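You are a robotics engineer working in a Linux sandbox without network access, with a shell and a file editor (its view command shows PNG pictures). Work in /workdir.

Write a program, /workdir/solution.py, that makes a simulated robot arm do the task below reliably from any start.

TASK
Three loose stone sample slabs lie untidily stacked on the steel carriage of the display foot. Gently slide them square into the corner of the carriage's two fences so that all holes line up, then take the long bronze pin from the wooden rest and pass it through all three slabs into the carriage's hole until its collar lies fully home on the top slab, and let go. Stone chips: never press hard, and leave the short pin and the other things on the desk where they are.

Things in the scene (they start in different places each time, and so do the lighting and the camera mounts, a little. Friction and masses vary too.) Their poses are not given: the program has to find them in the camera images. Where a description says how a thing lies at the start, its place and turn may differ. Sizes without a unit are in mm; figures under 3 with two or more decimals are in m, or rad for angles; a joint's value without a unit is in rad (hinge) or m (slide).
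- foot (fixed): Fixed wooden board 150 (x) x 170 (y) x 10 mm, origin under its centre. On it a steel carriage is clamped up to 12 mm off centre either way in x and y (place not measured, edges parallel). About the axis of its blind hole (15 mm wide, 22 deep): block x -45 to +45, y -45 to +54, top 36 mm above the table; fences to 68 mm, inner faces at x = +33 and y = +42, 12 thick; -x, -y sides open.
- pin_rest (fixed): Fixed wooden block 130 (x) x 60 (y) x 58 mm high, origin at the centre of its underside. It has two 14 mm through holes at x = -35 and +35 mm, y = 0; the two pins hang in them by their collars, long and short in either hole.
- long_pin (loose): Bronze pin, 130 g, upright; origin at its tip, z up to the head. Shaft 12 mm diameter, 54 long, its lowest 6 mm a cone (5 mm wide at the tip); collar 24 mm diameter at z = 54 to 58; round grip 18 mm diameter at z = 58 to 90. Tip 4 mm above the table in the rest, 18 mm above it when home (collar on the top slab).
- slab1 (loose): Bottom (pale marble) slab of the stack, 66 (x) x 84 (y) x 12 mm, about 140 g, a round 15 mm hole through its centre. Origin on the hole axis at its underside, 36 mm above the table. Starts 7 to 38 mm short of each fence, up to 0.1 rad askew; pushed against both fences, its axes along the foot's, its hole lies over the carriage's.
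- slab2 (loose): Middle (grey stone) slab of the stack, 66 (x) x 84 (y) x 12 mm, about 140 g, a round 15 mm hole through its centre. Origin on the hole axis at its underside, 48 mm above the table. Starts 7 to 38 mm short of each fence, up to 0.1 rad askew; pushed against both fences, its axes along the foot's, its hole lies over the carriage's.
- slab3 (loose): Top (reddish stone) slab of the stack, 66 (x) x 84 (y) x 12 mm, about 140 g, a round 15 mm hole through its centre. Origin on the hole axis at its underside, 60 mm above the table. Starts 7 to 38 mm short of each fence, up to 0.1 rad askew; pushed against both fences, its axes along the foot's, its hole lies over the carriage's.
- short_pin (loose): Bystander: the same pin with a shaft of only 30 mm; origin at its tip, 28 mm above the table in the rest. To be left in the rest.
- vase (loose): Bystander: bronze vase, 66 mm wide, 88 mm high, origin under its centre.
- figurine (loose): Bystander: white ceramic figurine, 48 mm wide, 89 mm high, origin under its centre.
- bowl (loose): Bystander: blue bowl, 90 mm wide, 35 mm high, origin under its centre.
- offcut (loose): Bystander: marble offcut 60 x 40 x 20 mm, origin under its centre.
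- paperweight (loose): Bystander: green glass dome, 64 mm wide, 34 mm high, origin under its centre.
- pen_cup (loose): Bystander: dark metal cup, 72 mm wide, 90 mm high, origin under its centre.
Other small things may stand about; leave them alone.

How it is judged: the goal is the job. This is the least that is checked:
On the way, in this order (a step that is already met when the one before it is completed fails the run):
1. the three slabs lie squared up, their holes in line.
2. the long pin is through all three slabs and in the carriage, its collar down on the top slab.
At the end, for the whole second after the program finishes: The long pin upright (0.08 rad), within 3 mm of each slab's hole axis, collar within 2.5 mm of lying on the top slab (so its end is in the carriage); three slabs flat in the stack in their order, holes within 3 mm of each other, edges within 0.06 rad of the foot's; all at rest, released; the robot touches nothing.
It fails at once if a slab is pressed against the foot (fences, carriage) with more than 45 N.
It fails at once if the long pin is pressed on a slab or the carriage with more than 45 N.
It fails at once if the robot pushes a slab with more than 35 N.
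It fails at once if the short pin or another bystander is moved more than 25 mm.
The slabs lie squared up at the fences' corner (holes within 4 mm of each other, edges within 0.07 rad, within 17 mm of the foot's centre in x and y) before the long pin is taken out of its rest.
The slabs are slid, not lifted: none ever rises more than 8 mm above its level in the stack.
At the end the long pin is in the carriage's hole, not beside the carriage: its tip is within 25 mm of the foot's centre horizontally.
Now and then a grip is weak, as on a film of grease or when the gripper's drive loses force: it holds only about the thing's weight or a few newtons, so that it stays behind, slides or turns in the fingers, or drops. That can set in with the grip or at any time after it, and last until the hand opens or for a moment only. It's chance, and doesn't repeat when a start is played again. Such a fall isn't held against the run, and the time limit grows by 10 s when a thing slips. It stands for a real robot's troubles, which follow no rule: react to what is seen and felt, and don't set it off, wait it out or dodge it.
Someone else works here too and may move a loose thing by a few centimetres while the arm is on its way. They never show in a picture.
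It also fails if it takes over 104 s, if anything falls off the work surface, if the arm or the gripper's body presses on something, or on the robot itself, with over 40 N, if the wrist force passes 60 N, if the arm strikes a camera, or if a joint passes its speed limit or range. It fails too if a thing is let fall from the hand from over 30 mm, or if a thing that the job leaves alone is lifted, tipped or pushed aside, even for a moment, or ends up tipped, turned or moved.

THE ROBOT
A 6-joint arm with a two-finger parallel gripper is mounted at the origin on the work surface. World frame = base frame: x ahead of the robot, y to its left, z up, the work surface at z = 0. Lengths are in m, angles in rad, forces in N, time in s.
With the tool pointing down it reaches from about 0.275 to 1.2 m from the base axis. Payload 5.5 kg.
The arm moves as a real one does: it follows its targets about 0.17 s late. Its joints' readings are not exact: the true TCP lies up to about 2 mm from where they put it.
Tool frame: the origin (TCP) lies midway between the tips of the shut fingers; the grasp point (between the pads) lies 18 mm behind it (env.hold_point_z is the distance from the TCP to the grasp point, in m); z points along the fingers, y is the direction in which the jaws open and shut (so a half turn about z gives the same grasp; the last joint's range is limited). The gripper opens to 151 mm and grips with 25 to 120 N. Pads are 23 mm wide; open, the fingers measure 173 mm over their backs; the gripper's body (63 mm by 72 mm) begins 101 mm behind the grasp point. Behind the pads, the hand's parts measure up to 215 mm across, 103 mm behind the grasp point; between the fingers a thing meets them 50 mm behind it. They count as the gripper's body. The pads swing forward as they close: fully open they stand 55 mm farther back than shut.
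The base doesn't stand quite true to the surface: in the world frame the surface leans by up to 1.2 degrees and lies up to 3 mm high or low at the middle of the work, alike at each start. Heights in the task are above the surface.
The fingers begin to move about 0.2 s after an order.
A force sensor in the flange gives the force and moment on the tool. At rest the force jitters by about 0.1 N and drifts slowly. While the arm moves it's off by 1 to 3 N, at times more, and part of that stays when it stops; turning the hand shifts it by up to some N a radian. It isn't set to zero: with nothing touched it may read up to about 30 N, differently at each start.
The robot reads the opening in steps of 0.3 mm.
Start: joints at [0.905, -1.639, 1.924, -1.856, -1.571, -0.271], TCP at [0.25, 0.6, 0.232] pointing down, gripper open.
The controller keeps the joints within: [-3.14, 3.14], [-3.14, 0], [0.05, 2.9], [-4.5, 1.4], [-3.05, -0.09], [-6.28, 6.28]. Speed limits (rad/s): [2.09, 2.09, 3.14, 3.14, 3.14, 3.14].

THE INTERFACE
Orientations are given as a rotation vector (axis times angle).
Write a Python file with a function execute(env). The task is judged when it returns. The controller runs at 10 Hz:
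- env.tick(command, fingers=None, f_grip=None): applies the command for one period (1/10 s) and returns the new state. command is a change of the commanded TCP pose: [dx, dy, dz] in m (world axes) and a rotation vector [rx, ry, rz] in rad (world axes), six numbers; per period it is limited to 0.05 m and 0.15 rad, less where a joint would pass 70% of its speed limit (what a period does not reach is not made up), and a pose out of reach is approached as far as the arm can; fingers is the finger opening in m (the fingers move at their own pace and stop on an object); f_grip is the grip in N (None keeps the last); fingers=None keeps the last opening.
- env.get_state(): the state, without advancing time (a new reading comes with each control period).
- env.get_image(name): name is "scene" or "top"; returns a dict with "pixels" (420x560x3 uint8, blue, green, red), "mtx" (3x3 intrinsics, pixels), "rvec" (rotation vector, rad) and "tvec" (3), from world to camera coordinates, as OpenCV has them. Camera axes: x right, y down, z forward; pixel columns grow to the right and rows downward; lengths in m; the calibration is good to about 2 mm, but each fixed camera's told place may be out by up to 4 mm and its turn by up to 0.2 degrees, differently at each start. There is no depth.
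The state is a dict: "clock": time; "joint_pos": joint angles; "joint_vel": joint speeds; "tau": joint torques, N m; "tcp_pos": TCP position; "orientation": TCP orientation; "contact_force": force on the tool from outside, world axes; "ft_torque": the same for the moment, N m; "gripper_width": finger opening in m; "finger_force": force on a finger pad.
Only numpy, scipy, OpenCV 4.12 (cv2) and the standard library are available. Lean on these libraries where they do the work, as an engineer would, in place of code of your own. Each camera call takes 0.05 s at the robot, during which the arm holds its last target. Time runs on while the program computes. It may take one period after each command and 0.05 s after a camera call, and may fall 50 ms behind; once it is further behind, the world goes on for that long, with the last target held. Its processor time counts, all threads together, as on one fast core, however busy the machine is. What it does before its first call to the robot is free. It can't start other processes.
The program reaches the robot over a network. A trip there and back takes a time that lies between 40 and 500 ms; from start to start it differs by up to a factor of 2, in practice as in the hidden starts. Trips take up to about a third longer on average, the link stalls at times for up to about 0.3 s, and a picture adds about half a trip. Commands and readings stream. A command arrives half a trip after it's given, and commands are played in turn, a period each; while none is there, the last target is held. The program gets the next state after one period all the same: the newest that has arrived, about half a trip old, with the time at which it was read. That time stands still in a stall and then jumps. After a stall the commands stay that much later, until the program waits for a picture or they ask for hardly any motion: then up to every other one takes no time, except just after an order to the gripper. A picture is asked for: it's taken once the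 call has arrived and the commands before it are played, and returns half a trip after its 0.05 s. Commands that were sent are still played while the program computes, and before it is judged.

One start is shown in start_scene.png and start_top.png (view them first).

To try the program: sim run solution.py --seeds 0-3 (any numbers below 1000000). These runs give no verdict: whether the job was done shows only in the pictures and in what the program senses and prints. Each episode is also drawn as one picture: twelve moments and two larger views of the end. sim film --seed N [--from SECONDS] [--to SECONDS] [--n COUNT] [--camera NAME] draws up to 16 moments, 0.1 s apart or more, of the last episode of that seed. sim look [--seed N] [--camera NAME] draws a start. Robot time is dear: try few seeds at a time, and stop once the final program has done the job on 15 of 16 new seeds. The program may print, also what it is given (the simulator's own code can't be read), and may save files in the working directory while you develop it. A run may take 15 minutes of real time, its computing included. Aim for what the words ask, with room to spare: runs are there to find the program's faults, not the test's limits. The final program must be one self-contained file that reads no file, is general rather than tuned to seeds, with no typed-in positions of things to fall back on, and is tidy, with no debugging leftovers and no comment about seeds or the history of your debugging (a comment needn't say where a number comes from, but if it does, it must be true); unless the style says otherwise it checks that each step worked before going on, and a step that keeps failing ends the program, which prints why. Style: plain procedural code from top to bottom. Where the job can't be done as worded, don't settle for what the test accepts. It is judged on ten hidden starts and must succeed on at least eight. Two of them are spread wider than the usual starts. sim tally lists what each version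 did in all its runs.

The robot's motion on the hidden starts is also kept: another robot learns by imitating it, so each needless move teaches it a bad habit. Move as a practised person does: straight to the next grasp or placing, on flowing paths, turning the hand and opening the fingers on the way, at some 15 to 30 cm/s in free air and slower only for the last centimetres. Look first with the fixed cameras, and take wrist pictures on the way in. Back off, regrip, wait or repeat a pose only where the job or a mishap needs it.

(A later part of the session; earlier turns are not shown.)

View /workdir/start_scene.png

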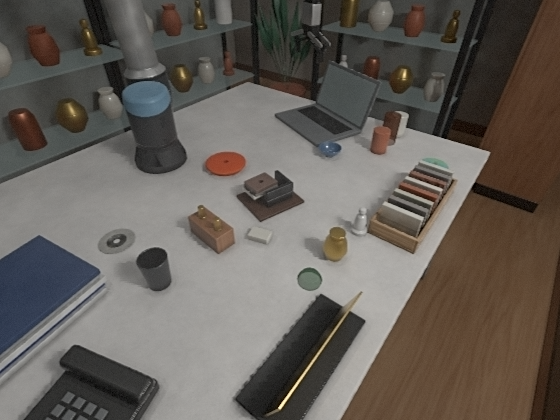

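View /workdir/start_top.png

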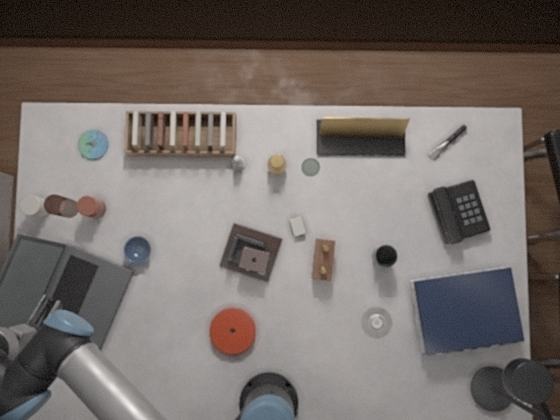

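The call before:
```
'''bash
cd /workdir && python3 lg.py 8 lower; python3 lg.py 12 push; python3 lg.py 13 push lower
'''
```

```text
lower_pin 33.24 [ 598.11 -182.55  162.31] lead [-0.08 -0.09 -5.81] F [ 0.04 -0.02  0.08] w 15.5 40.2 roll -0.0002
lower_pin 33.34 [ 598.21 -182.61  161.91] lead [  0.02  -0.01 -11.41] F [ 0.04 -0.    0.7 ] w 15.5 40.2 roll 0.0
lower_pin 33.44 [ 598.26 -182.63  158.89] lead [  0.05   0.02 -14.39] F [0.  0.  0.5] w 15.5 40.2 roll 0.0001
lower_pin 33.54 [ 598.23 -182.6   154.11] lead [  0.01   0.01 -14.06] F [ 0.05 -0.01  0.29] w 15.5 40.2 roll 0.0
lower_pin 33.64 [ 598.17 -182.54  148.59] lead [ -0.06  -0.03 -10.44] F [ 0.04 -0.01  0.17] w 15.5 40.2 roll -0.0001
lower_pin 33.74 [ 598.11 -182.54  143.72] lead [-0.08 -0.09 -7.78] F [0.03 0.   0.13] w 15.5 40.2 roll -0.0002
lower_pin 33.84 [ 598.1  -182.54  140.29] lead [-0.08 -0.1  -6.3 ] F [0.05 0.01 0.1 ] w 15.5 40.2 roll -0.0002
lower_pin 33.94 [ 598.1  -182.53  137.67] lead [-0.09 -0.09 -5.06] F [0.03 0.02 0.49] w 15.5 40.2 roll -0.0002
lower_pin 34.04 [ 598.13 -182.6   135.52] lead [-0.01 -0.09 -3.95] F [0.03 0.02 0.08] w 15.5 40.2 roll -0.0001
lower_pin 34.14 [ 598.11 -182.51  133.73] lead [-0.1  -0.07 -3.02] F [ 0.03 -0.01  0.13] w 15.5 40.2 roll -0.0002
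lower_pin 34.24 [ 598.11 -182.52  132.36] lead [-0.09 -0.08 -2.37] F [0.02 0.02 0.41] w 15.5 40.2 roll -0.0002
lower_pin 34.34 [ 598.12 -182.52  131.32] lead [-0.09 -0.07 -1.96] F [0.02 0.   0.8 ] w 15.5 40.2 roll -0.0001
lower_pin 34.44 [ 598.11 -182.54  130.48] lead [-0.07 -0.08 -2.16] F [0.03 0.03 0.87] w 15.5 40.2 roll -0.0001
lower_pin 34.54 [ 598.13 -182.56  129.71] lead [-0.05 -0.06 -2.24] F [-0.07  0.03  1.02] w 15.5 40.2 roll -0.0001
lower_pin 34.64 [ 598.14 -182.64  128.9 ] lead [ 0.03 -0.08 -2.19] F [-0.42  0.08  1.05] w 15.5 40.2 roll -0.0
lower_pin 34.74 [ 598.23 -182.73  128.11] lead [ 0.13 -0.03 -2.2 ] F [-0.89  0.23  1.9 ] w 15.5 40.3 roll 0.0
lower_pin 34.84 [ 598.33 -182.8   127.44] lead [ 0.2   0.05 -2.33] F [-1.36  0.41  3.12] w 15.5 40.4 roll 0.0001
lower_pin 34.94 [ 598.42 -182.95  126.76] lead [ 0.32  0.11 -2.32] F [-1.8   0.62  3.84] w 15.5 40.5 roll 0.0002
lower_pin 35.04 [ 598.29 -182.87  125.79] lead [ 0.14  0.03 -2.03] F [-1.67  0.24  1.25] w 15.5 40.4 roll 0.0001
lower_pin 35.14 [ 598.25 -182.88  124.99] lead [ 0.08 -0.   -2.2 ] F [-1.76  0.27  1.47] w 15.5 40.4 roll 0.0
lower_pin 35.24 [ 598.3  -182.97  124.34] lead [ 0.12  0.03 -2.65] F [-1.73  0.29  1.66] w 15.5 40.4 roll 0.0001
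lower_pin 35.34 [ 598.32 -182.97  123.47] lead [ 0.07  0.06 -2.83] F [-1.7   0.26  1.77] w 15.5 40.4 roll 0.0001
lower_pin 35.44 [ 598.3  -183.07  122.48] lead [ 0.09  0.01 -3.24] F [-1.7   0.24  1.93] w 15.5 40.4 roll 0.0
lower_pin 35.54 [ 598.31 -183.08  121.41] lead [ 0.05  0.02 -3.74] F [-1.63  0.23  1.97] w 15.5 40.4 roll 0.0001
lower_pin 35.64 [ 598.36 -183.15  120.22] lead [ 0.07  0.06 -4.26] F [-1.53  0.21  1.43] w 15.5 40.4 roll 0.0001
lower_pin 35.74 [ 598.28 -183.2   118.74] lead [ 0.04 -0.02 -4.52] F [-1.46  0.17  1.37] w 15.5 40.4 roll -0.0
lower_pin 35.84 [ 598.31 -183.22  117.13] lead [ 0.02  0.   -4.4 ] F [-1.41  0.16  1.71] w 15.5 40.4 roll 0.0
lower_pin 35.94 [ 598.38 -183.3   115.52] lead [ 0.07  0.05 -4.38] F [-1.32  0.12  1.01] w 15.5 40.4 roll 0.0001
lower_pin 36.04 [ 598.36 -183.32  113.9 ] lead [ 0.04  0.03 -4.38] F [-1.28  0.1   1.48] w 15.5 40.4 roll 0.0001
lower_pin 36.14 [ 598.36 -183.4   112.34] lead [ 0.07  0.01 -4.44] F [-1.17  0.04  0.9 ] w 15.5 40.4 roll 0.0001
lower_pin 36.24 [ 598.36 -183.42  110.72] lead [ 0.04  0.01 -4.37] F [-1.11  0.06  0.99] w 15.5 40.3 roll 0.0
lower_pin 36.34 [ 598.34 -183.44  109.09] lead [ 0.02 -0.02 -4.37] F [-1.06  0.05  1.14] w 15.5 40.3 roll 0.0
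lower_pin 36.44 [ 598.37 -183.44  107.5 ] lead [-0.01  0.01 -4.41] F [-0.96  0.01  0.73] w 15.5 40.3 roll 0.0
lower_pin 36.54 [ 598.36 -183.49  105.84] lead [ 0.   -0.01 -4.34] F [-0.88  0.02  0.49] w 15.5 40.3 roll -0.0
lower_pin 36.64 [ 598.37 -183.54  104.27] lead [ 0.02 -0.02 -4.43] F [-0.83  0.03  0.62] w 15.5 40.3 roll 0.0
lower_pin 36.74 [ 598.35 -183.55  102.63] lead [-0.   -0.04 -4.36] F [-0.79  0.02  1.24] w 15.5 40.3 roll -0.0
lower_pin 36.84 [ 598.33 -183.58  100.97] lead [-0.01 -0.06 -4.34] F [-0.73  0.02  1.  ] w 15.5 40.3 roll -0.0
lower_pin 36.94 [ 598.39 -183.6    99.39] lead [ 0.   -0.01 -4.42] F [-0.71  0.03  1.78] w 15.5 40.3 roll 0.0
lower_pin 37.04 [ 598.38 -183.62   97.76] lead [-0.01 -0.03 -4.37] F [-0.64  0.02  0.98] w 15.5 40.3 roll -0.0
lower_pin 37.14 [ 598.37 -183.63   96.11] lead [-0.02 -0.04 -4.36] F [-0.58  0.02  0.98] w 15.5 40.3 roll -0.0001
lower_pin 37.24 [ 598.39 -183.62   94.46] lead [-0.05 -0.02 -4.35] F [-0.51  0.01  0.59] w 15.5 40.3 roll -0.0
lower_pin 37.34 [ 598.39 -183.64   92.85] lead [-0.05 -0.03 -4.39] F [-0.44 -0.07  0.4 ] w 15.5 40.3 roll -0.0
lower_pin 37.44 [ 598.61 -183.77   91.43] lead [ 0.13  0.14 -4.11] F [ 0.05 -0.97  4.16] w 15.5 40.8 roll 0.0003
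lower_pin 37.54 [ 598.93 -183.89   90.11] lead [ 0.35  0.37 -3.66] F [ 0.32 -1.96  5.32] w 15.5 40.9 roll 0.0009
lower_pin 37.64 [ 599.11 -184.     88.98] lead [0.52 0.44 0.63] F [ 0.74 -1.31 10.39] w 15.5 41.4 roll 0.0011
lower_pin 37.74 [ 599.21 -184.04   88.34] lead [0.61 0.48 0.14] F [ 0.79 -1.59  9.81] w 15.5 41.5 roll 0.0012
lower_pin 37.84 [ 598.98 -183.77   88.66] lead [ 0.31  0.29 -0.81] F [-0.56 -3.51 -0.36] w 15.5 40.1 roll 0.0009
lower_pin 37.94 [ 598.93 -183.64   88.6 ] lead [ 0.15  0.15 -3.8 ] F [-0.81 -3.58  0.54] w 15.5 40.2 roll 0.0008
lower_pin 38.04 [ 599.15 -183.83   88.34] lead [ 0.37  0.18 -3.58] F [ 0.38 -1.41  8.91] w 15.5 41.4 roll 0.001
lower_pin 38.14 [ 599.37 -183.89   87.12] lead [0.52 0.32 0.71] F [ 0.83 -0.71 10.49] w 15.5 41.6 roll 0.0011
lower_pin 38.24 [ 599.46 -183.93   86.46] lead [0.61 0.36 0.16] F [ 0.78 -0.5  10.1 ] w 15.5 41.6 roll 0.0011
lower_pin 38.34 [ 599.19 -183.63   86.71] lead [ 0.27  0.19 -0.75] F [-0.79 -2.91 -1.18] w 15.5 40.0 roll 0.0006
lower_pin 38.44 [ 599.15 -183.55   86.72] lead [ 0.16  0.07 -3.09] F [-1.13 -2.88  0.47] w 15.5 40.1 roll 0.0005
lower_pin 38.54 [ 599.35 -183.72   86.44] lead [ 0.34  0.11 -2.81] F [ 0.1  -0.73  8.77] w 15.5 41.4 roll 0.0007
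lower_pin 38.64 [ 599.62 -183.82   85.6 ] lead [0.52 0.31 0.34] F [ 0.73  0.16 10.35] w 15.5 41.5 roll 0.001
lower_pin 38.74 [ 599.63 -183.82   85.01] lead [0.55 0.32 0.09] F [0.7  0.26 9.26] w 15.5 41.5 roll 0.0009
lower_pin 38.84 [ 599.41 -183.61   85.2 ] lead [ 0.31  0.19 -0.69] F [-0.62 -1.73  0.98] w 15.5 40.3 roll 0.0005
lower_pin 38.94 [ 599.42 -183.53   85.22] lead [ 0.21  0.16 -2.5 ] F [-0.88 -1.78  1.76] w 15.5 40.3 roll 0.0005
lower_pin 39.04 [ 599.58 -183.67   85.01] lead [ 0.36  0.21 -2.29] F [0.15 0.04 9.28] w 15.5 41.4 roll 0.0006
lower_pin 39.14 [ 599.72 -183.79   84.38] lead [0.53 0.3  0.13] F [ 0.7   0.68 10.27] w 15.5 41.5 roll 0.0008
lower_pin 39.24 [ 599.73 -183.75   83.9 ] lead [ 0.51  0.35 -0.02] F [0.67 0.72 9.28] w 15.5 41.5 roll 0.0008
lower_pin 39.34 [ 599.56 -183.62   84.08] lead [ 0.36  0.26 -0.68] F [-0.38 -0.93  2.78] w 15.5 40.7 roll 0.0005
lower_pin 39.44 [ 599.53 -183.51   84.05] lead [ 0.24  0.23 -2.01] F [-0.62 -1.13  2.99] w 15.5 40.5 roll 0.0005
lower_pin 39.54 [ 599.66 -183.65   83.93] lead [ 0.39  0.27 -1.9 ] F [0.18 0.19 8.6 ] w 15.5 41.2 roll 0.0007
lower_pin 39.64 [ 599.73 -183.74   83.41] lead [0.5  0.31 0.02] F [0.7  0.85 9.6 ] w 15.5 41.5 roll 0.0007
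lower_pin 39.74 [ 599.77 -183.74   83.11] lead [ 0.54  0.38 -0.2 ] F [0.69 0.81 9.54] w 15.5 41.5 roll 0.0008
lower_pin 39.84 [ 599.63 -183.65   83.25] lead [ 0.43  0.31 -0.64] F [-0.14 -0.5   4.21] w 15.5 41.0 roll 0.0006
lower_pin 39.94 [ 599.6  -183.56   83.22] lead [ 0.33  0.29 -1.67] F [-0.34 -0.71  4.68] w 15.5 40.9 roll 0.0006
lower_pin 40.04 [ 599.65 -183.66   83.09] lead [ 0.43  0.28 -1.56] F [0.21 0.23 8.34] w 15.5 41.1 roll 0.0007
lower_pin 40.14 [ 599.8  -183.76   82.83] lead [ 0.58  0.39 -0.24] F [ 0.72  0.89 10.15] w 15.5 41.6 roll 0.0009
lower_pin 40.24 [ 599.79 -183.77   82.56] lead [ 0.61  0.42 -0.24] F [ 0.72  0.88 10.08] w 15.5 41.6 roll 0.0008
lower_pin 40.34 [ 599.65 -183.67   82.6 ] lead [ 0.5   0.34 -0.54] F [ 0.03 -0.22  5.67] w 15.5 41.2 roll 0.0006
lower_pin 40.44 [ 599.61 -183.57   82.65] lead [ 0.39  0.34 -0.55] F [-0.23 -0.61  5.12] w 15.5 41.0 roll 0.0006
lower_pin 40.54 [ 599.62 -183.6    82.61] lead [ 0.42  0.31 -0.46] F [-0.14 -0.37  6.27] w 15.5 41.0 roll 0.0007
lower_pin 40.64 [ 599.65 -183.61   82.64] lead [ 0.44  0.33 -0.52] F [-0.07 -0.27  6.64] w 15.5 41.0 roll 0.0008
lower_pin 40.74 [ 599.63 -183.59   82.61] lead [ 0.4   0.3  -0.47] F [-0.08 -0.23  6.46] w 15.5 41.0 roll 0.0007
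lower_pin 40.84 [ 599.68 -183.64   82.62] lead [ 0.47  0.33 -0.52] F [-0.03 -0.13  6.9 ] w 15.5 41.0 roll 0.0007
lower_pin 40.94 [ 599.67 -183.63   82.61] lead [ 0.45  0.32 -0.49] F [ 0.02 -0.07  6.99] w 15.5 41.0 roll 0.0007
lower_pin 41.04 [ 599.7  -183.61   82.63] lead [ 0.44  0.34 -0.51] F [0.03 0.01 6.9 ] w 15.5 41.0 roll 0.0007
lower_pin 41.14 [ 599.65 -183.62   82.6 ] lead [ 0.43  0.29 -0.48] F [0.05 0.04 7.05] w 15.5 41.0 roll 0.0007
lower_pin 41.24 [ 599.69 -183.64   82.63] lead [ 0.47  0.33 -0.53] F [0.03 0.06 7.04] w 15.5 41.0 roll 0.0008
lower_pin 41.34 [ 599.73 -183.68   82.65] lead [0.52 0.36 0.08] F [0.04 0.05 6.92] w 15.5 41.0 roll 0.0007
push 4.62 [439.78 197.7   40.03] lead [ 5.02  0.04 -0.73] F [ 0.02  0.03 -0.11] w 40.0 0.0 roll 0.0001
push 4.72 [439.92 197.63  39.58] lead [ 9.87  0.08 -0.28] F [-0.18 -0.03 -0.08] w 40.0 0.0 roll 0.0001
push 4.83 [441.63 197.32  39.38] lead [13.13 -0.   -0.08] F [-0.19  0.09  0.71] w 40.0 0.0 roll -0.0
push 4.92 [445.19 196.52  39.34] lead [14.48 -0.01 -0.04] F [-0.07  0.11  0.59] w 40.0 0.0 roll 0.0
push 5.03 [449.48 195.51  39.32] lead [12.57  0.02 -0.02] F [-3.55 -2.18  2.88] w 40.0 2.0 roll 0.0001
push 5.12 [453.71 194.46  39.09] lead [10.98  0.05  0.23] F [-4.94 -0.19  3.74] w 40.0 2.6 roll 0.0002
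push 5.22 [457.65 193.67  39.15] lead [ 9.5  -0.06  0.21] F [-5.17 -0.13  4.6 ] w 40.0 2.8 roll 0.0
push 5.33 [460.82 192.94  39.16] lead [ 8.48 -0.06  0.24] F [-5.69 -0.13  5.02] w 40.0 3.1 roll 0.0
push 5.42 [463.62 192.29  39.19] lead [ 7.44 -0.05  0.25] F [-5.91 -0.03  5.49] w 40.0 3.2 roll -0.0
push 5.53 [466.1 191.7  39.2] lead [ 6.5  -0.03  0.29] F [-5.88 -0.03  5.48] w 40.0 3.2 roll -0.0
push 5.62 [468.24 191.19  39.22] lead [ 5.7  -0.01  0.33] F [-5.79 -0.05  4.87] w 40.0 3.1 roll 0.0
push 5.72 [470.17 190.77  39.34] lead [ 4.92 -0.03  0.25] F [-5.49 -0.09  4.52] w 40.0 2.9 roll -0.0001
push 5.83 [471.73 190.38  39.33] lead [ 4.38 -0.    0.3 ] F [-5.18  0.02  4.41] w 40.0 2.8 roll 0.0
push 5.92 [473.11 190.04  39.35] lead [3.81 0.03 0.32] F [-4.85  0.    3.84] w 40.0 2.6 roll 0.0001
push 6.03 [474.31 189.82  39.41] lead [ 3.33 -0.03  0.3 ] F [-6.3   0.09  4.84] w 40.0 3.3 roll 0.0
push 6.12 [475.27 189.59  39.39] lead [ 3.16 -0.02  0.35] F [-6.01  0.26  4.72] w 40.0 3.2 roll -0.0
push 6.22 [476.13 189.37  39.4 ] lead [2.79 0.01 0.39] F [-5.6   0.38  3.73] w 40.0 2.9 roll 0.0
push 6.33 [476.94 189.23  39.46] lead [ 2.42 -0.03  0.36] F [-5.25  0.45  2.87] w 40.0 2.7 roll -0.0
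push 6.42 [477.68 189.04  39.49] lead [2.07 0.01 0.36] F [-4.89  0.47  2.02] w 40.0 2.5 roll -0.0
push 6.53 [478.22 188.89  39.51] lead [1.89 0.05 0.36] F [-4.49  0.52  1.71] w 40.0 2.3 roll 0.0001
push 6.62 [478.65 188.81  39.49] lead [1.92 0.04 0.39] F [-4.23  0.51  1.08] w 40.0 2.2 roll 0.0
push 6.72 [479.09 188.71  39.52] lead [1.87 0.06 0.37] F [-3.98  0.49  1.17] w 40.0 2.0 roll 0.0001
push 6.83 [479.48 188.6   39.52] lead [1.89 0.09 0.39] F [-3.99  0.51  1.2 ] w 40.0 2.0 roll 0.0001
push 6.92 [479.83 188.57  39.53] lead [1.96 0.05 0.38] F [-6.65  0.16  3.97] w 40.0 3.5 roll 0.0001
push 7.03 [480.06 188.53  39.5 ] lead [2.33 0.05 0.45] F [-10.11  -0.46   8.06] w 40.0 5.4 roll 0.0001
push 7.12 [480.2  188.48  39.41] lead [2.18 0.06 0.61] F [-13.37  -0.99  11.74] w 40.0 7.2 roll 0.0002
push 7.22 [480.62 188.39  39.46] lead [1.75 0.02 0.66] F [-10.27  -0.38   8.  ] w 40.0 5.4 roll 0.0002
push 7.33 [481.21 188.23  39.54] lead [1.14 0.03 0.66] F [-9.36 -0.25  6.42] w 40.0 5.0 roll 0.0001
push 7.42 [481.18 188.22  39.49] lead [1.16 0.05 0.77] F [-9.81 -0.18  6.68] w 40.0 5.3 roll 0.0002
push 7.53 [481.3  188.23  39.62] lead [1.06 0.   0.7 ] F [-5.21  0.1   1.1 ] w 40.0 2.7 roll 0.0001
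push 7.62 [481.57 188.11  39.74] lead [2.13 0.07 0.58] F [-4.01  0.4  -0.96] w 40.0 2.0 roll 0.0002
push 7.72 [481.59 188.09  39.75] lead [2.27 0.09 0.57] F [-3.91  0.51 -1.26] w 40.0 1.9 roll 0.0002
push 7.83 [482.02 187.99  39.78] lead [1.85 0.1  0.53] F [-4.25  0.29 -1.04] w 40.0 2.2 roll 0.0002
push 7.92 [482.34 187.92  39.76] lead [2.   0.11 0.54] F [-8.87 -0.18  4.36] w 40.0 4.7 roll 0.0002
push 8.03 [482.46 187.87  39.72] lead [2.66 0.13 0.62] F [-11.36  -0.76   7.02] w 40.0 6.1 roll 0.0003
push 8.12 [482.62 187.84  39.68] lead [2.5  0.1  0.72] F [-14.22  -1.43  10.12] w 40.0 7.6 roll 0.0003
push 8.22 [482.79 187.73  39.59] lead [2.31 0.13 0.9 ] F [-18.74  -2.36  14.98] w 40.0 10.1 roll 0.0005
push 8.32 [482.91 187.69  39.57] lead [2.18 0.09 0.93] F [-21.49  -2.82  17.86] w 40.0 11.6 roll 0.0005
push 8.43 [482.97 187.69  39.6 ] lead [2.13 0.01 0.9 ] F [-22.    -2.7   18.02] w 40.0 11.9 roll 0.0005
push 8.53 [482.97 187.62  39.59] lead [ 2.11 -0.    0.91] F [-21.31  -2.35  16.71] w 40.0 11.5 roll 0.0005
push 8.62 [483.01 187.63  39.64] lead [ 2.07 -0.07  0.86] F [-21.22  -1.88  16.41] w 40.0 11.4 roll 0.0004
push 8.72 [483.01 187.6   39.64] lead [ 2.06 -0.09  0.86] F [-21.09  -1.4   15.99] w 40.0 11.4 roll 0.0003
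push 8.82 [483.01 187.54  39.63] lead [-1.51 -0.03  0.87] F [-20.72  -0.99  15.58] w 40.0 11.2 roll 0.0003
push 11.72 [506.3  105.59  39.9 ] lead [ 5.04 -0.05 -0.6 ] F [ 0.02 -0.05  0.46] w 40.0 0.0 roll -0.0002
push 11.82 [506.32 105.75  39.52] lead [ 9.88 -0.07 -0.22] F [-0.14  0.02  0.54] w 40.0 0.0 roll -0.0001
push 11.93 [506.81 107.49  39.37] lead [ 9.69  0.03 -0.07] F [-0.11 -0.    0.69] w 40.0 0.0 roll -0.0
push 12.03 [507.62 110.89  39.35] lead [ 7.19  0.05 -0.05] F [0.14 0.05 0.25] w 40.0 0.0 roll 0.0
push 12.12 [508.29 114.05  39.31] lead [ 5.87  0.01 -0.01] F [ 0.22 -0.06 -0.31] w 40.0 0.0 roll -0.0
push 12.22 [508.84 116.15  39.35] lead [ 5.47  0.08 -0.05] F [ 0.17 -0.04 -0.65] w 40.0 0.0 roll 0.0001
push 12.32 [509.22 117.9   39.33] lead [ 4.87  0.06 -0.03] F [ 0.11 -0.04 -0.2 ] w 40.0 0.0 roll 0.0001
push 12.43 [509.55 119.6   39.28] lead [4.12 0.   0.02] F [ 0.12 -0.08 -0.27] w 40.0 0.0 roll -0.0
push 12.53 [509.97 121.07  39.32] lead [ 3.55  0.09 -0.02] F [ 0.16 -0.06 -0.1 ] w 40.0 0.0 roll 0.0001
push 12.62 [510.17 122.36  39.27] lead [ 3.09 -0.01  0.03] F [ 0.06 -0.13 -0.18] w 40.0 0.0 roll -0.0001
push 12.72 [510.47 123.11  39.37] lead [ 3.01  0.12 -0.07] F [-4.65  0.48  1.81] w 40.0 2.5 roll 0.0002
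push 12.82 [510.7  123.98  39.4 ] lead [ 3.01  0.16 -0.08] F [-4.6   0.52  2.09] w 40.0 2.5 roll 0.0002
push 12.93 [510.89 124.8   39.39] lead [ 2.66  0.17 -0.06] F [-4.7   0.58  2.36] w 40.0 2.5 roll 0.0002
push 13.03 [511.04 125.62  39.37] lead [ 2.3   0.15 -0.02] F [-4.72  0.65  2.37] w 40.0 2.5 roll 0.0001
push 13.12 [511.19 126.36  39.37] lead [2.01 0.15 0.01] F [-4.64  0.56  2.19] w 40.0 2.5 roll 0.0002
< truncated lines 141-176 >
... -0.0
push 4.61 [347.2  281.88  39.24] lead [ 8.62 -0.05  0.11] F [-3.66 -0.12  3.48] w 40.0 2.0 roll -0.0
push 4.71 [350.41 281.29  39.18] lead [ 7.55 -0.01  0.2 ] F [-3.71 -0.1   3.12] w 40.0 2.0 roll 0.0001
push 4.81 [353.3  280.81  39.26] lead [ 6.42 -0.03  0.15] F [-3.69 -0.09  3.24] w 40.0 2.0 roll 0.0001
push 4.91 [355.79 280.39  39.35] lead [ 5.51 -0.03  0.09] F [-3.65 -0.06  3.21] w 40.0 2.0 roll -0.0
push 5.01 [357.82 280.05  39.3 ] lead [ 4.84 -0.04  0.17] F [-3.69 -0.05  3.42] w 40.0 2.0 roll -0.0
push 5.11 [359.62 279.74  39.34] lead [ 4.15 -0.04  0.16] F [-3.65 -0.05  3.45] w 40.0 2.0 roll -0.0
push 5.21 [361.15 279.47  39.37] lead [ 3.59 -0.03  0.16] F [-3.52 -0.03  3.36] w 40.0 1.9 roll 0.0
push 5.31 [362.5  279.27  39.43] lead [ 3.07 -0.05  0.13] F [-3.4  -0.02  3.01] w 40.0 1.8 roll -0.0
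push 5.41 [363.56 279.05  39.4 ] lead [ 2.73 -0.02  0.18] F [-3.2  -0.03  2.32] w 40.0 1.7 roll 0.0001
push 5.51 [364.55 278.88  39.42] lead [ 2.3  -0.02  0.19] F [-3.01 -0.01  2.09] w 40.0 1.6 roll 0.0
push 5.61 [365.37 278.73  39.43] lead [ 1.99 -0.    0.19] F [-2.86  0.    2.06] w 40.0 1.5 roll 0.0001
push 5.71 [366.08 278.63  39.49] lead [ 1.73 -0.02  0.15] F [-2.7   0.01  1.49] w 40.0 1.4 roll 0.0
push 5.81 [366.61 278.53  39.48] lead [ 1.63 -0.02  0.18] F [-2.52 -0.02  1.45] w 40.0 1.3 roll 0.0001
push 5.91 [367.03 278.41  39.47] lead [1.72 0.03 0.2 ] F [-3.96 -0.    2.76] w 40.0 2.1 roll 0.0001
push 6.01 [367.47 278.37  39.46] lead [ 1.86 -0.    0.24] F [-3.83  0.13  2.4 ] w 40.0 2.0 roll 0.0001
push 6.11 [367.94 278.29  39.46] lead [ 1.81 -0.    0.25] F [-3.7   0.19  1.94] w 40.0 1.9 roll 0.0
push 6.21 [368.52 278.18  39.49] lead [1.68 0.02 0.24] F [-3.51  0.27  2.26] w 40.0 1.8 roll 0.0001
push 6.31 [369.03 278.11  39.54] lead [1.74 0.01 0.21] F [-3.37  0.25  1.94] w 40.0 1.8 roll 0.0
push 6.41 [369.45 278.04  39.5 ] lead [1.82 0.01 0.27] F [-3.25  0.26  1.69] w 40.0 1.7 roll 0.0001
push 6.51 [369.95 277.93  39.5 ] lead [1.71 0.05 0.28] F [-3.06  0.27  1.25] w 40.0 1.6 roll 0.0001
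push 6.61 [370.49 277.84  39.57] lead [1.66 0.05 0.23] F [-2.94  0.28  0.82] w 40.0 1.5 roll 0.0001
push 6.71 [370.95 277.78  39.58] lead [1.72 0.04 0.23] F [-2.82  0.25  0.34] w 40.0 1.5 roll 0.0001
push 6.81 [371.29 277.69  39.5 ] lead [1.83 0.08 0.3 ] F [-4.32  0.22  1.58] w 40.0 2.3 roll 0.0001
push 6.91 [371.75 277.63  39.54] lead [1.87 0.07 0.28] F [-4.9   0.    2.18] w 40.0 2.6 roll 0.0001
push 7.01 [372.18 277.57  39.52] lead [1.96 0.05 0.32] F [-6.87 -0.65  4.38] w 40.0 3.6 roll 0.0001
push 7.11 [372.39 277.49  39.45] lead [2.36 0.07 0.43] F [-10.9   -1.71   9.26] w 40.0 5.9 roll 0.0003
push 7.21 [372.64 277.43  39.4 ] lead [2.11 0.06 0.57] F [-14.86  -2.24  12.46] w 40.0 8.0 roll 0.0003
push 7.31 [372.85 277.39  39.32] lead [1.89 0.   0.75] F [-18.03  -2.33  15.22] w 40.0 9.8 roll 0.0003
push 7.41 [372.93 277.34  39.32] lead [ 1.81 -0.03  0.89] F [-19.75  -2.37  17.07] w 40.0 10.7 roll 0.0003
push 7.51 [372.91 277.33  39.35] lead [ 1.83 -0.07  1.02] F [-19.37  -1.59  15.61] w 40.0 10.4 roll 0.0003
push 7.61 [373.   277.31  39.45] lead [ 1.73 -0.1   1.05] F [-17.73  -0.31  11.86] w 40.0 9.5 roll 0.0001
push 7.71 [373.03 277.29  39.53] lead [ 1.7  -0.1   0.97] F [-15.68   1.13   7.93] w 40.0 8.4 roll 0.0
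push 7.81 [373.   277.29  39.58] lead [ 1.73 -0.06  0.92] F [-14.29   2.13   5.23] w 40.0 7.6 roll -0.0001
push 7.91 [373.03 277.25  39.63] lead [-1.54 -0.03  0.87] F [-13.77   2.53   4.19] w 40.0 7.3 roll -0.0001
push 10.71 [400.81 196.59  40.54] lead [ 5.03 -0.06 -1.24] F [ 0.02  0.05 -0.09] w 40.0 0.0 roll -0.0002
push 10.81 [400.87 197.07  39.73] lead [ 9.54 -0.08 -0.43] F [-0.15  0.01 -0.61] w 40.0 0.0 roll -0.0002
push 10.91 [401.36 199.52  39.45] lead [12.04 -0.   -0.15] F [-0.1   0.02  0.11] w 40.0 0.0 roll -0.0001
push 11.01 [402.07 203.43  39.38] lead [11.07  0.04 -0.08] F [-0.04  0.01 -0.17] w 40.0 0.0 roll 0.0
push 11.11 [402.85 207.82  39.39] lead [ 8.78  0.07 -0.09] F [ 0.1   0.   -0.16] w 40.0 0.0 roll 0.0001
push 11.21 [403.49 211.53  39.36] lead [ 7.47  0.08 -0.06] F [ 0.06  0.03 -0.22] w 40.0 0.0 roll 0.0001
push 11.31 [404.01 214.24  39.42] lead [ 6.78  0.14 -0.12] F [-3.44  0.37  1.93] w 40.0 1.8 roll 0.0002
push 11.41 [404.42 216.74  39.37] lead [ 6.1   0.14 -0.05] F [-3.81  0.54  2.88] w 40.0 2.1 roll 0.0002
push 11.51 [404.82 218.97  39.39] lead [ 5.27  0.17 -0.05] F [-4.05  0.66  2.97] w 40.0 2.2 roll 0.0002
push 11.61 [405.09 221.    39.33] lead [4.5  0.11 0.04] F [-4.05  0.69  2.45] w 40.0 2.2 roll 0.0001
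push 11.71 [405.42 222.67  39.42] lead [ 3.92  0.17 -0.03] F [-4.03  0.61  2.83] w 40.0 2.2 roll 0.0002
push 11.81 [405.64 224.13  39.42] lead [ 3.38  0.16 -0.01] F [-3.95  0.57  2.94] w 40.0 2.1 roll 0.0002
push 11.91 [405.84 225.33  39.44] lead [2.96 0.17 0.  ] F [-3.81  0.49  2.46] w 40.0 2.1 roll 0.0002
push 12.01 [405.98 226.44  39.45] lead [2.5  0.14 0.02] F [-3.67  0.42  1.96] w 40.0 2.0 roll 0.0001
push 12.11 [406.18 227.34  39.51] lead [ 2.18  0.19 -0.03] F [-3.46  0.34  1.55] w 40.0 1.9 roll 0.0002
push 12.21 [406.24 228.14  39.48] lead [1.87 0.13 0.02] F [-3.31  0.24  1.8 ] w 40.0 1.8 roll 0.0001
push 12.31 [406.32 228.8   39.5 ] lead [1.63 0.1  0.01] F [-3.17  0.18  1.99] w 40.0 1.7 roll 0.0001
push 12.41 [406.39 229.35  39.48] lead [1.66 0.08 0.05] F [-3.07  0.13  1.57] w 40.0 1.6 roll 0.0001
push 12.51 [406.48 229.86  39.52] lead [1.7  0.09 0.03] F [-2.95  0.06  1.37] w 40.0 1.6 roll 0.0001
push 12.61 [406.59 230.4   39.57] lead [ 1.64  0.11 -0.01] F [-2.84  0.01  0.84] w 40.0 1.5 roll 0.0001
push 12.71 [406.67 230.96  39.58] lead [ 1.62  0.1  -0.02] F [-2.71 -0.    0.9 ] w 40.0 1.5 roll 0.0001
push 12.81 [406.76 231.46  39.59] lead [ 1.67  0.1  -0.02] F [-2.66 -0.06  1.01] w 40.0 1.4 roll 0.0002
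push 12.91 [406.84 231.9   39.6 ] lead [ 1.72  0.1  -0.02] F [-4.54  0.31  2.56] w 40.0 2.4 roll 0.0002
push 13.01 [406.85 232.4   39.55] lead [1.86 0.03 0.05] F [-4.61  0.4   2.95] w 40.0 2.4 roll 0.0
push 13.11 [406.95 232.86  39.58] lead [1.89 0.07 0.06] F [-5.07  0.38  3.22] w 40.0 2.7 roll 0.0001
push 13.21 [407.09 233.43  39.6 ] lead [1.82 0.12 0.06] F [-4.99  0.21  2.78] w 40.0 2.6 roll 0.0001
push 13.31 [407.17 233.95  39.63] lead [1.87 0.12 0.06] F [-5.6   0.05  3.22] w 40.0 3.0 roll 0.0001
push 13.41 [407.26 234.38  39.66] lead [2.02 0.13 0.06] F [-7.16  0.25  3.66] w 40.0 3.8 roll 0.0002
push 13.51 [407.38 234.93  39.7 ] lead [2.05 0.16 0.05] F [-5.87  0.03  2.3 ] w 40.0 3.2 roll 0.0002
push 13.61 [407.49 235.26  39.76] lead [2.15 0.22 0.01] F [-11.58   0.67   6.44] w 40.0 6.2 roll 0.0004
push 13.71 [407.6  235.49  39.83] lead [1.9  0.31 0.  ] F [-16.16   1.5   10.19] w 40.0 8.6 roll 0.0005
push 13.81 [407.67 235.66  39.84] lead [1.72 0.39 0.07] F [-19.64   2.31  12.61] w 40.0 10.5 roll 0.0005
push 13.91 [407.73 235.77  39.95] lead [1.6  0.48 0.08] F [-21.02   2.47  13.09] w 40.0 11.3 roll 0.0006
push 14.01 [407.68 235.82  39.97] lead [1.56 0.49 0.18] F [-21.01   2.03  12.26] w 40.0 11.3 roll 0.0006
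push 14.11 [407.64 235.86  40.02] lead [1.53 0.49 0.24] F [-20.48   1.29  10.75] w 40.0 10.9 roll 0.0006
push 14.21 [407.57 235.9   40.1 ] lead [1.5  0.45 0.26] F [-19.77   0.49   8.9 ] w 40.0 10.5 roll 0.0005
push 14.31 [407.5  235.96  40.16] lead [1.45 0.39 0.28] F [-19.02  -0.3    6.94] w 40.0 10.1 roll 0.0005
push 14.41 [407.46 235.99  40.24] lead [-1.52  0.34  0.19] F [-18.31  -1.     5.28] w 40.0 9.7 roll 0.0005
lower_pin 26.31 [420.49 288.5  162.39] lead [ 0.03 -0.06 -5.89] F [-0.07 -0.05  0.25] w 15.5 40.1 roll -0.0002
lower_pin 26.41 [420.58 288.54 161.95] lead [ -0.02   0.02 -11.45] F [-0.09 -0.04  1.13] w 15.5 40.1 roll 0.0
lower_pin 26.51 [420.62 288.54 158.96] lead [ -0.04   0.06 -14.46] F [-0.11 -0.01  1.2 ] w 15.5 40.1 roll 0.0001
lower_pin 26.61 [420.58 288.57 154.15] lead [ -0.06   0.02 -13.47] F [-0.09 -0.    0.5 ] w 15.5 40.1 roll -0.0
lower_pin 26.71 [420.5  288.53 148.7 ] lead [-0.01 -0.06 -9.94] F [-0.1  -0.01  0.23] w 15.5 40.1 roll -0.0002
lower_pin 26.81 [420.46 288.49 144.12] lead [ 0.03 -0.09 -7.54] F [-0.06 -0.01 -0.45] w 15.5 40.1 roll -0.0003
lower_pin 26.91 [420.42 288.49 140.84] lead [ 0.03 -0.13 -6.09] F [-0.03 -0.03  0.25] w 15.5 40.1 roll -0.0004
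lower_pin 27.01 [420.48 288.49 138.31] lead [ 0.03 -0.07 -4.88] F [-0.07 -0.05  0.57] w 15.5 40.1 roll -0.0003
lower_pin 27.11 [420.46 288.47 136.2 ] lead [ 0.05 -0.09 -3.78] F [-0.1  -0.02  0.97] w 15.5 40.1 roll -0.0003
lower_pin 27.21 [420.47 288.49 134.57] lead [ 0.02 -0.09 -2.99] F [-0.1  -0.    0.41] w 15.5 40.1 roll -0.0002
lower_pin 27.31 [420.47 288.46 133.29] lead [ 0.05 -0.08 -2.36] F [-0.05 -0.01  0.04] w 15.5 40.1 roll -0.0002
lower_pin 27.41 [420.46 288.47 132.24] lead [ 0.03 -0.09 -1.96] F [-0.08 -0.01  0.45] w 15.5 40.1 roll -0.0002
lower_pin 27.51 [420.47 288.48 131.37] lead [ 0.02 -0.08 -2.13] F [-0.11 -0.02  0.76] w 15.5 40.1 roll -0.0002
lower_pin 27.61 [420.49 288.47 130.65] lead [ 0.02 -0.06 -2.28] F [-0.08 -0.03  0.84] w 15.5 40.1 roll -0.0002
lower_pin 27.71 [420.51 288.48 129.84] lead [ 0.01 -0.04 -2.19] F [-0.15 -0.04  0.87] w 15.5 40.1 roll -0.0001
lower_pin 27.81 [420.52 288.46 128.96] lead [ 0.02 -0.03 -2.12] F [-0.15 -0.    1.07] w 15.5 40.1 roll -0.0001
lower_pin 27.91 [420.48 288.47 128.15] lead [ 0.01 -0.07 -2.19] F [-0.09 -0.02  0.76] w 15.5 40.1 roll -0.0001
lower_pin 28.01 [420.5  288.48 127.35] lead [-0.   -0.05 -2.19] F [-0.12 -0.04  1.18] w 15.5 40.1 roll -0.0001
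lower_pin 28.11 [420.48 288.44 126.48] lead [ 0.03 -0.07 -2.13] F [-0.12 -0.01  0.79] w 15.5 40.1 roll -0.0002
lower_pin 28.21 [420.46 288.44 125.66] lead [ 0.03 -0.09 -2.19] F [-0.12 -0.02  0.94] w 15.5 40.1 roll -0.0002
lower_pin 28.31 [420.51 288.45 124.89] lead [ 0.01 -0.04 -2.73] F [-0.1   0.    0.86] w 15.5 40.1 roll -0.0001
lower_pin 28.41 [420.51 288.43 123.96] lead [ 0.02 -0.04 -3.05] F [-0.1  -0.02  0.43] w 15.5 40.1 roll -0.0002
lower_pin 28.51 [420.49 288.44 122.89] lead [ 0.02 -0.06 -3.45] F [-0.09 -0.03  0.48] w 15.5 40.1 roll -0.0001
lower_pin 28.61 [420.51 288.48 121.73] lead [-0.02 -0.05 -4.  ] F [-0.13 -0.02  0.79] w 15.5 40.1 roll -0.0001
lower_pin 28.71 [420.48 288.44 120.31] lead [ 0.01 -0.07 -4.44] F [-0.13 -0.03  0.8 ] w 15.5 40.1 roll -0.0002
lower_pin 28.81 [420.48 288.44 118.8 ] lead [ 0.01 -0.07 -4.5 ] F [-0.1  -0.02  0.36] w 15.5 40.1 roll -0.0002
lower_pin 28.91 [420.5  288.41 117.09] lead [ 0.02 -0.05 -4.29] F [-0.09 -0.02  0.78] w 15.5 40.1 roll -0.0002
lower_pin 29.01 [420.48 288.41 115.42] lead [ 0.03 -0.07 -4.33] F [-0.06 -0.01  0.05] w 15.5 40.1 roll -0.0002
lower_pin 29.11 [420.46 288.43 113.81] lead [ 0.01 -0.09 -4.39] F [-0.07 -0.03  0.27] w 15.5 40.1 roll -0.0002
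lower_pin 29.21 [420.46 288.41 112.2 ] lead [ 0.03 -0.09 -4.39] F [-0.06 -0.02  0.03] w 15.5 40.1 roll -0.0003
lower_pin 29.31 [420.48 288.42 110.57] lead [ 0.01 -0.07 -4.37] F [ 0.    0.01 -0.82] w 15.5 40.1 roll -0.0002
lower_pin 29.41 [420.51 288.41 108.96] lead [ 0.02 -0.05 -4.39] F [-0.01 -0.04 -0.31] w 15.5 40.1 roll -0.0001
lower_pin 29.51 [420.46 288.4  107.28] lead [ 0.03 -0.09 -4.32] F [-0.01 -0.02 -0.32] w 15.5 40.1 roll -0.0002
lower_pin 29.61 [420.48 288.4  105.69] lead [ 0.04 -0.07 -4.41] F [-0.01 -0.01 -0.36] w 15.5 40.1 roll -0.0002
lower_pin 29.71 [420.48 288.41 104.04] lead [ 0.02 -0.07 -4.34] F [-0.   -0.04  0.04] w 15.5 40.1 roll -0.0002
lower_pin 29.81 [420.46 288.43 102.41] lead [ 0.   -0.11 -4.38] F [-0.06 -0.02  0.31] w 15.5 40.1 roll -0.0002
lower_pin 29.91 [420.49 288.41 100.79] lead [ 0.02 -0.07 -4.37] F [-0.04 -0.01  0.12] w 15.5 40.1 roll -0.0002
lower_pin 30.01 [420.5  288.4   99.16] lead [ 0.03 -0.06 -4.37] F [-0.07  0.02  0.76] w 15.5 40.1 roll -0.0002
lower_pin 30.11 [420.49 288.43  97.54] lead [-0.   -0.07 -4.38] F [-0.06  0.    0.16] w 15.5 40.1 roll -0.0001
lower_pin 30.21 [420.42 288.39  95.84] lead [ 0.04 -0.14 -4.29] F [-0.08 -0.02  0.33] w 15.5 40.1 roll -0.0003
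lower_pin 30.31 [420.5  288.4   94.26] lead [ 0.02 -0.06 -4.42] F [-0.09 -0.02  0.1 ] w 15.5 40.1 roll -0.0002
lower_pin 30.41 [420.5  288.38  92.64] lead [ 0.03 -0.05 -4.08] F [-0.12 -0.05  0.56] w 15.5 40.1 roll -0.0002
lower_pin 30.51 [420.46 288.41  91.  ] lead [ 0.   -0.1  -3.42] F [-0.05 -0.01 -0.1 ] w 15.5 40.1 roll -0.0002
lower_pin 30.61 [420.46 288.39  89.53] lead [ 0.02 -0.1  -2.93] F [-0.05 -0.02  0.21] w 15.5 40.1 roll -0.0003
lower_pin 30.71 [420.48 288.38  88.35] lead [ 0.02 -0.08 -2.63] F [-0.08 -0.02  0.55] w 15.5 40.1 roll -0.0002
lower_pin 30.81 [420.48 288.38  87.31] lead [ 0.03 -0.08 -2.3 ] F [-0.07 -0.04  0.07] w 15.5 40.1 roll -0.0002
lower_pin 30.91 [420.51 288.36  86.37] lead [ 0.04 -0.05 -1.99] F [-0.04 -0.03  0.03] w 15.5 40.1 roll -0.0002
lower_pin 31.01 [420.44 288.36  85.5 ] lead [ 0.05 -0.12 -1.68] F [-0.07 -0.02  0.28] w 15.5 40.1 roll -0.0003
lower_pin 31.11 [420.48 288.36  84.82] lead [ 0.04 -0.07 -1.52] F [-0.09 -0.03  0.6 ] w 15.5 40.1 roll -0.0001
lower_pin 31.21 [420.47 288.39  84.21] lead [ 0.01 -0.09 -1.32] F [-0.08 -0.02  0.27] w 15.5 40.1 roll -0.0001
lower_pin 31.31 [420.44 288.38  83.62] lead [ 0.02 -0.12 -1.09] F [-0.05 -0.04  0.19] w 15.5 40.1 roll -0.0002
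lower_pin 31.41 [420.47 288.35  83.15] lead [ 0.04 -0.09 -0.99] F [-0.1  -0.03  0.46] w 15.5 40.1 roll -0.0002
lower_pin 31.51 [420.5  288.36  82.77] lead [ 0.02 -0.06 -0.88] F [-0.08 -0.    0.69] w 15.5 40.1 roll -0.0001
lower_pin 31.61 [420.5  288.37  82.38] lead [ 0.01 -0.07 -0.72] F [-0.08 -0.03  0.39] w 15.5 40.1 roll -0.0002
lower_pin 31.71 [420.48 288.37  82.04] lead [ 0.02 -0.09 -0.66] F [-0.06 -0.03  0.41] w 15.5 40.1 roll -0.0002
lower_pin 31.81 [420.48 288.37  81.77] lead [ 0.01 -0.09 -0.73] F [-0.06 -0.03  0.56] w 15.5 40.1 roll -0.0002
lower_pin 31.91 [420.48 288.36  81.52] lead [ 0.02 -0.08 -0.75] F [-0.09 -0.01  0.78] w 15.5 40.1 roll -0.0002
lower_pin 32.01 [420.49 288.37  81.21] lead [ 0.01 -0.08 -0.69] F [-0.1  -0.02  0.74] w 15.5 40.1 roll -0.0002
lower_pin 32.11 [420.49 288.35  80.91] lead [ 0.02 -0.07 -0.7 ] F [-0.12 -0.03  0.74] w 15.5 40.1 roll -0.0002
lower_pin 32.21 [420.47 288.35  80.6 ] lead [ 0.02 -0.09 -0.69] F [-0.09 -0.02  0.69] w 15.5 40.1 roll -0.0003
lower_pin 32.31 [420.47 288.35  80.33] lead [ 0.02 -0.09 -0.73] F [-0.13  0.    0.59] w 15.5 40.1 roll -0.0002
lower_pin 32.41 [420.44 288.32  80.  ] lead [ 0.04 -0.12 -0.67] F [-0.12 -0.01  0.82] w 15.5 40.1 roll -0.0003
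lower_pin 32.51 [420.52 288.32  79.75] lead [ 0.03 -0.04 -0.75] F [-0.11 -0.04  0.9 ] w 15.5 40.1 roll -0.0002
lower_pin 32.61 [420.46 288.33  79.47] lead [ 0.02 -0.1  -0.72] F [-0.11 -0.02  0.65] w 15.5 40.1 roll -0.0001
lower_pin 32.71 [420.49 288.31  79.15] lead [ 0.03 -0.07 -0.68] F [-0.12 -0.03  0.86] w 15.5 40.1 roll -0.0002
lower_pin 32.81 [420.54 288.35  78.92] lead [-0.01 -0.03 -0.77] F [-0.4   0.57  3.38] w 15.5 40.4 roll -0.0001
lower_pin 32.91 [420.67 288.36  78.8 ] lead [-0.06  0.12 -0.88] F [-1.06  1.97  7.82] w 15.5 40.8 roll 0.0001
lower_pin 33.01 [420.85 288.4   78.75] lead [-0.13  0.28  0.15] F [-1.66  3.32 12.23] w 15.5 41.6 roll 0.0005
```

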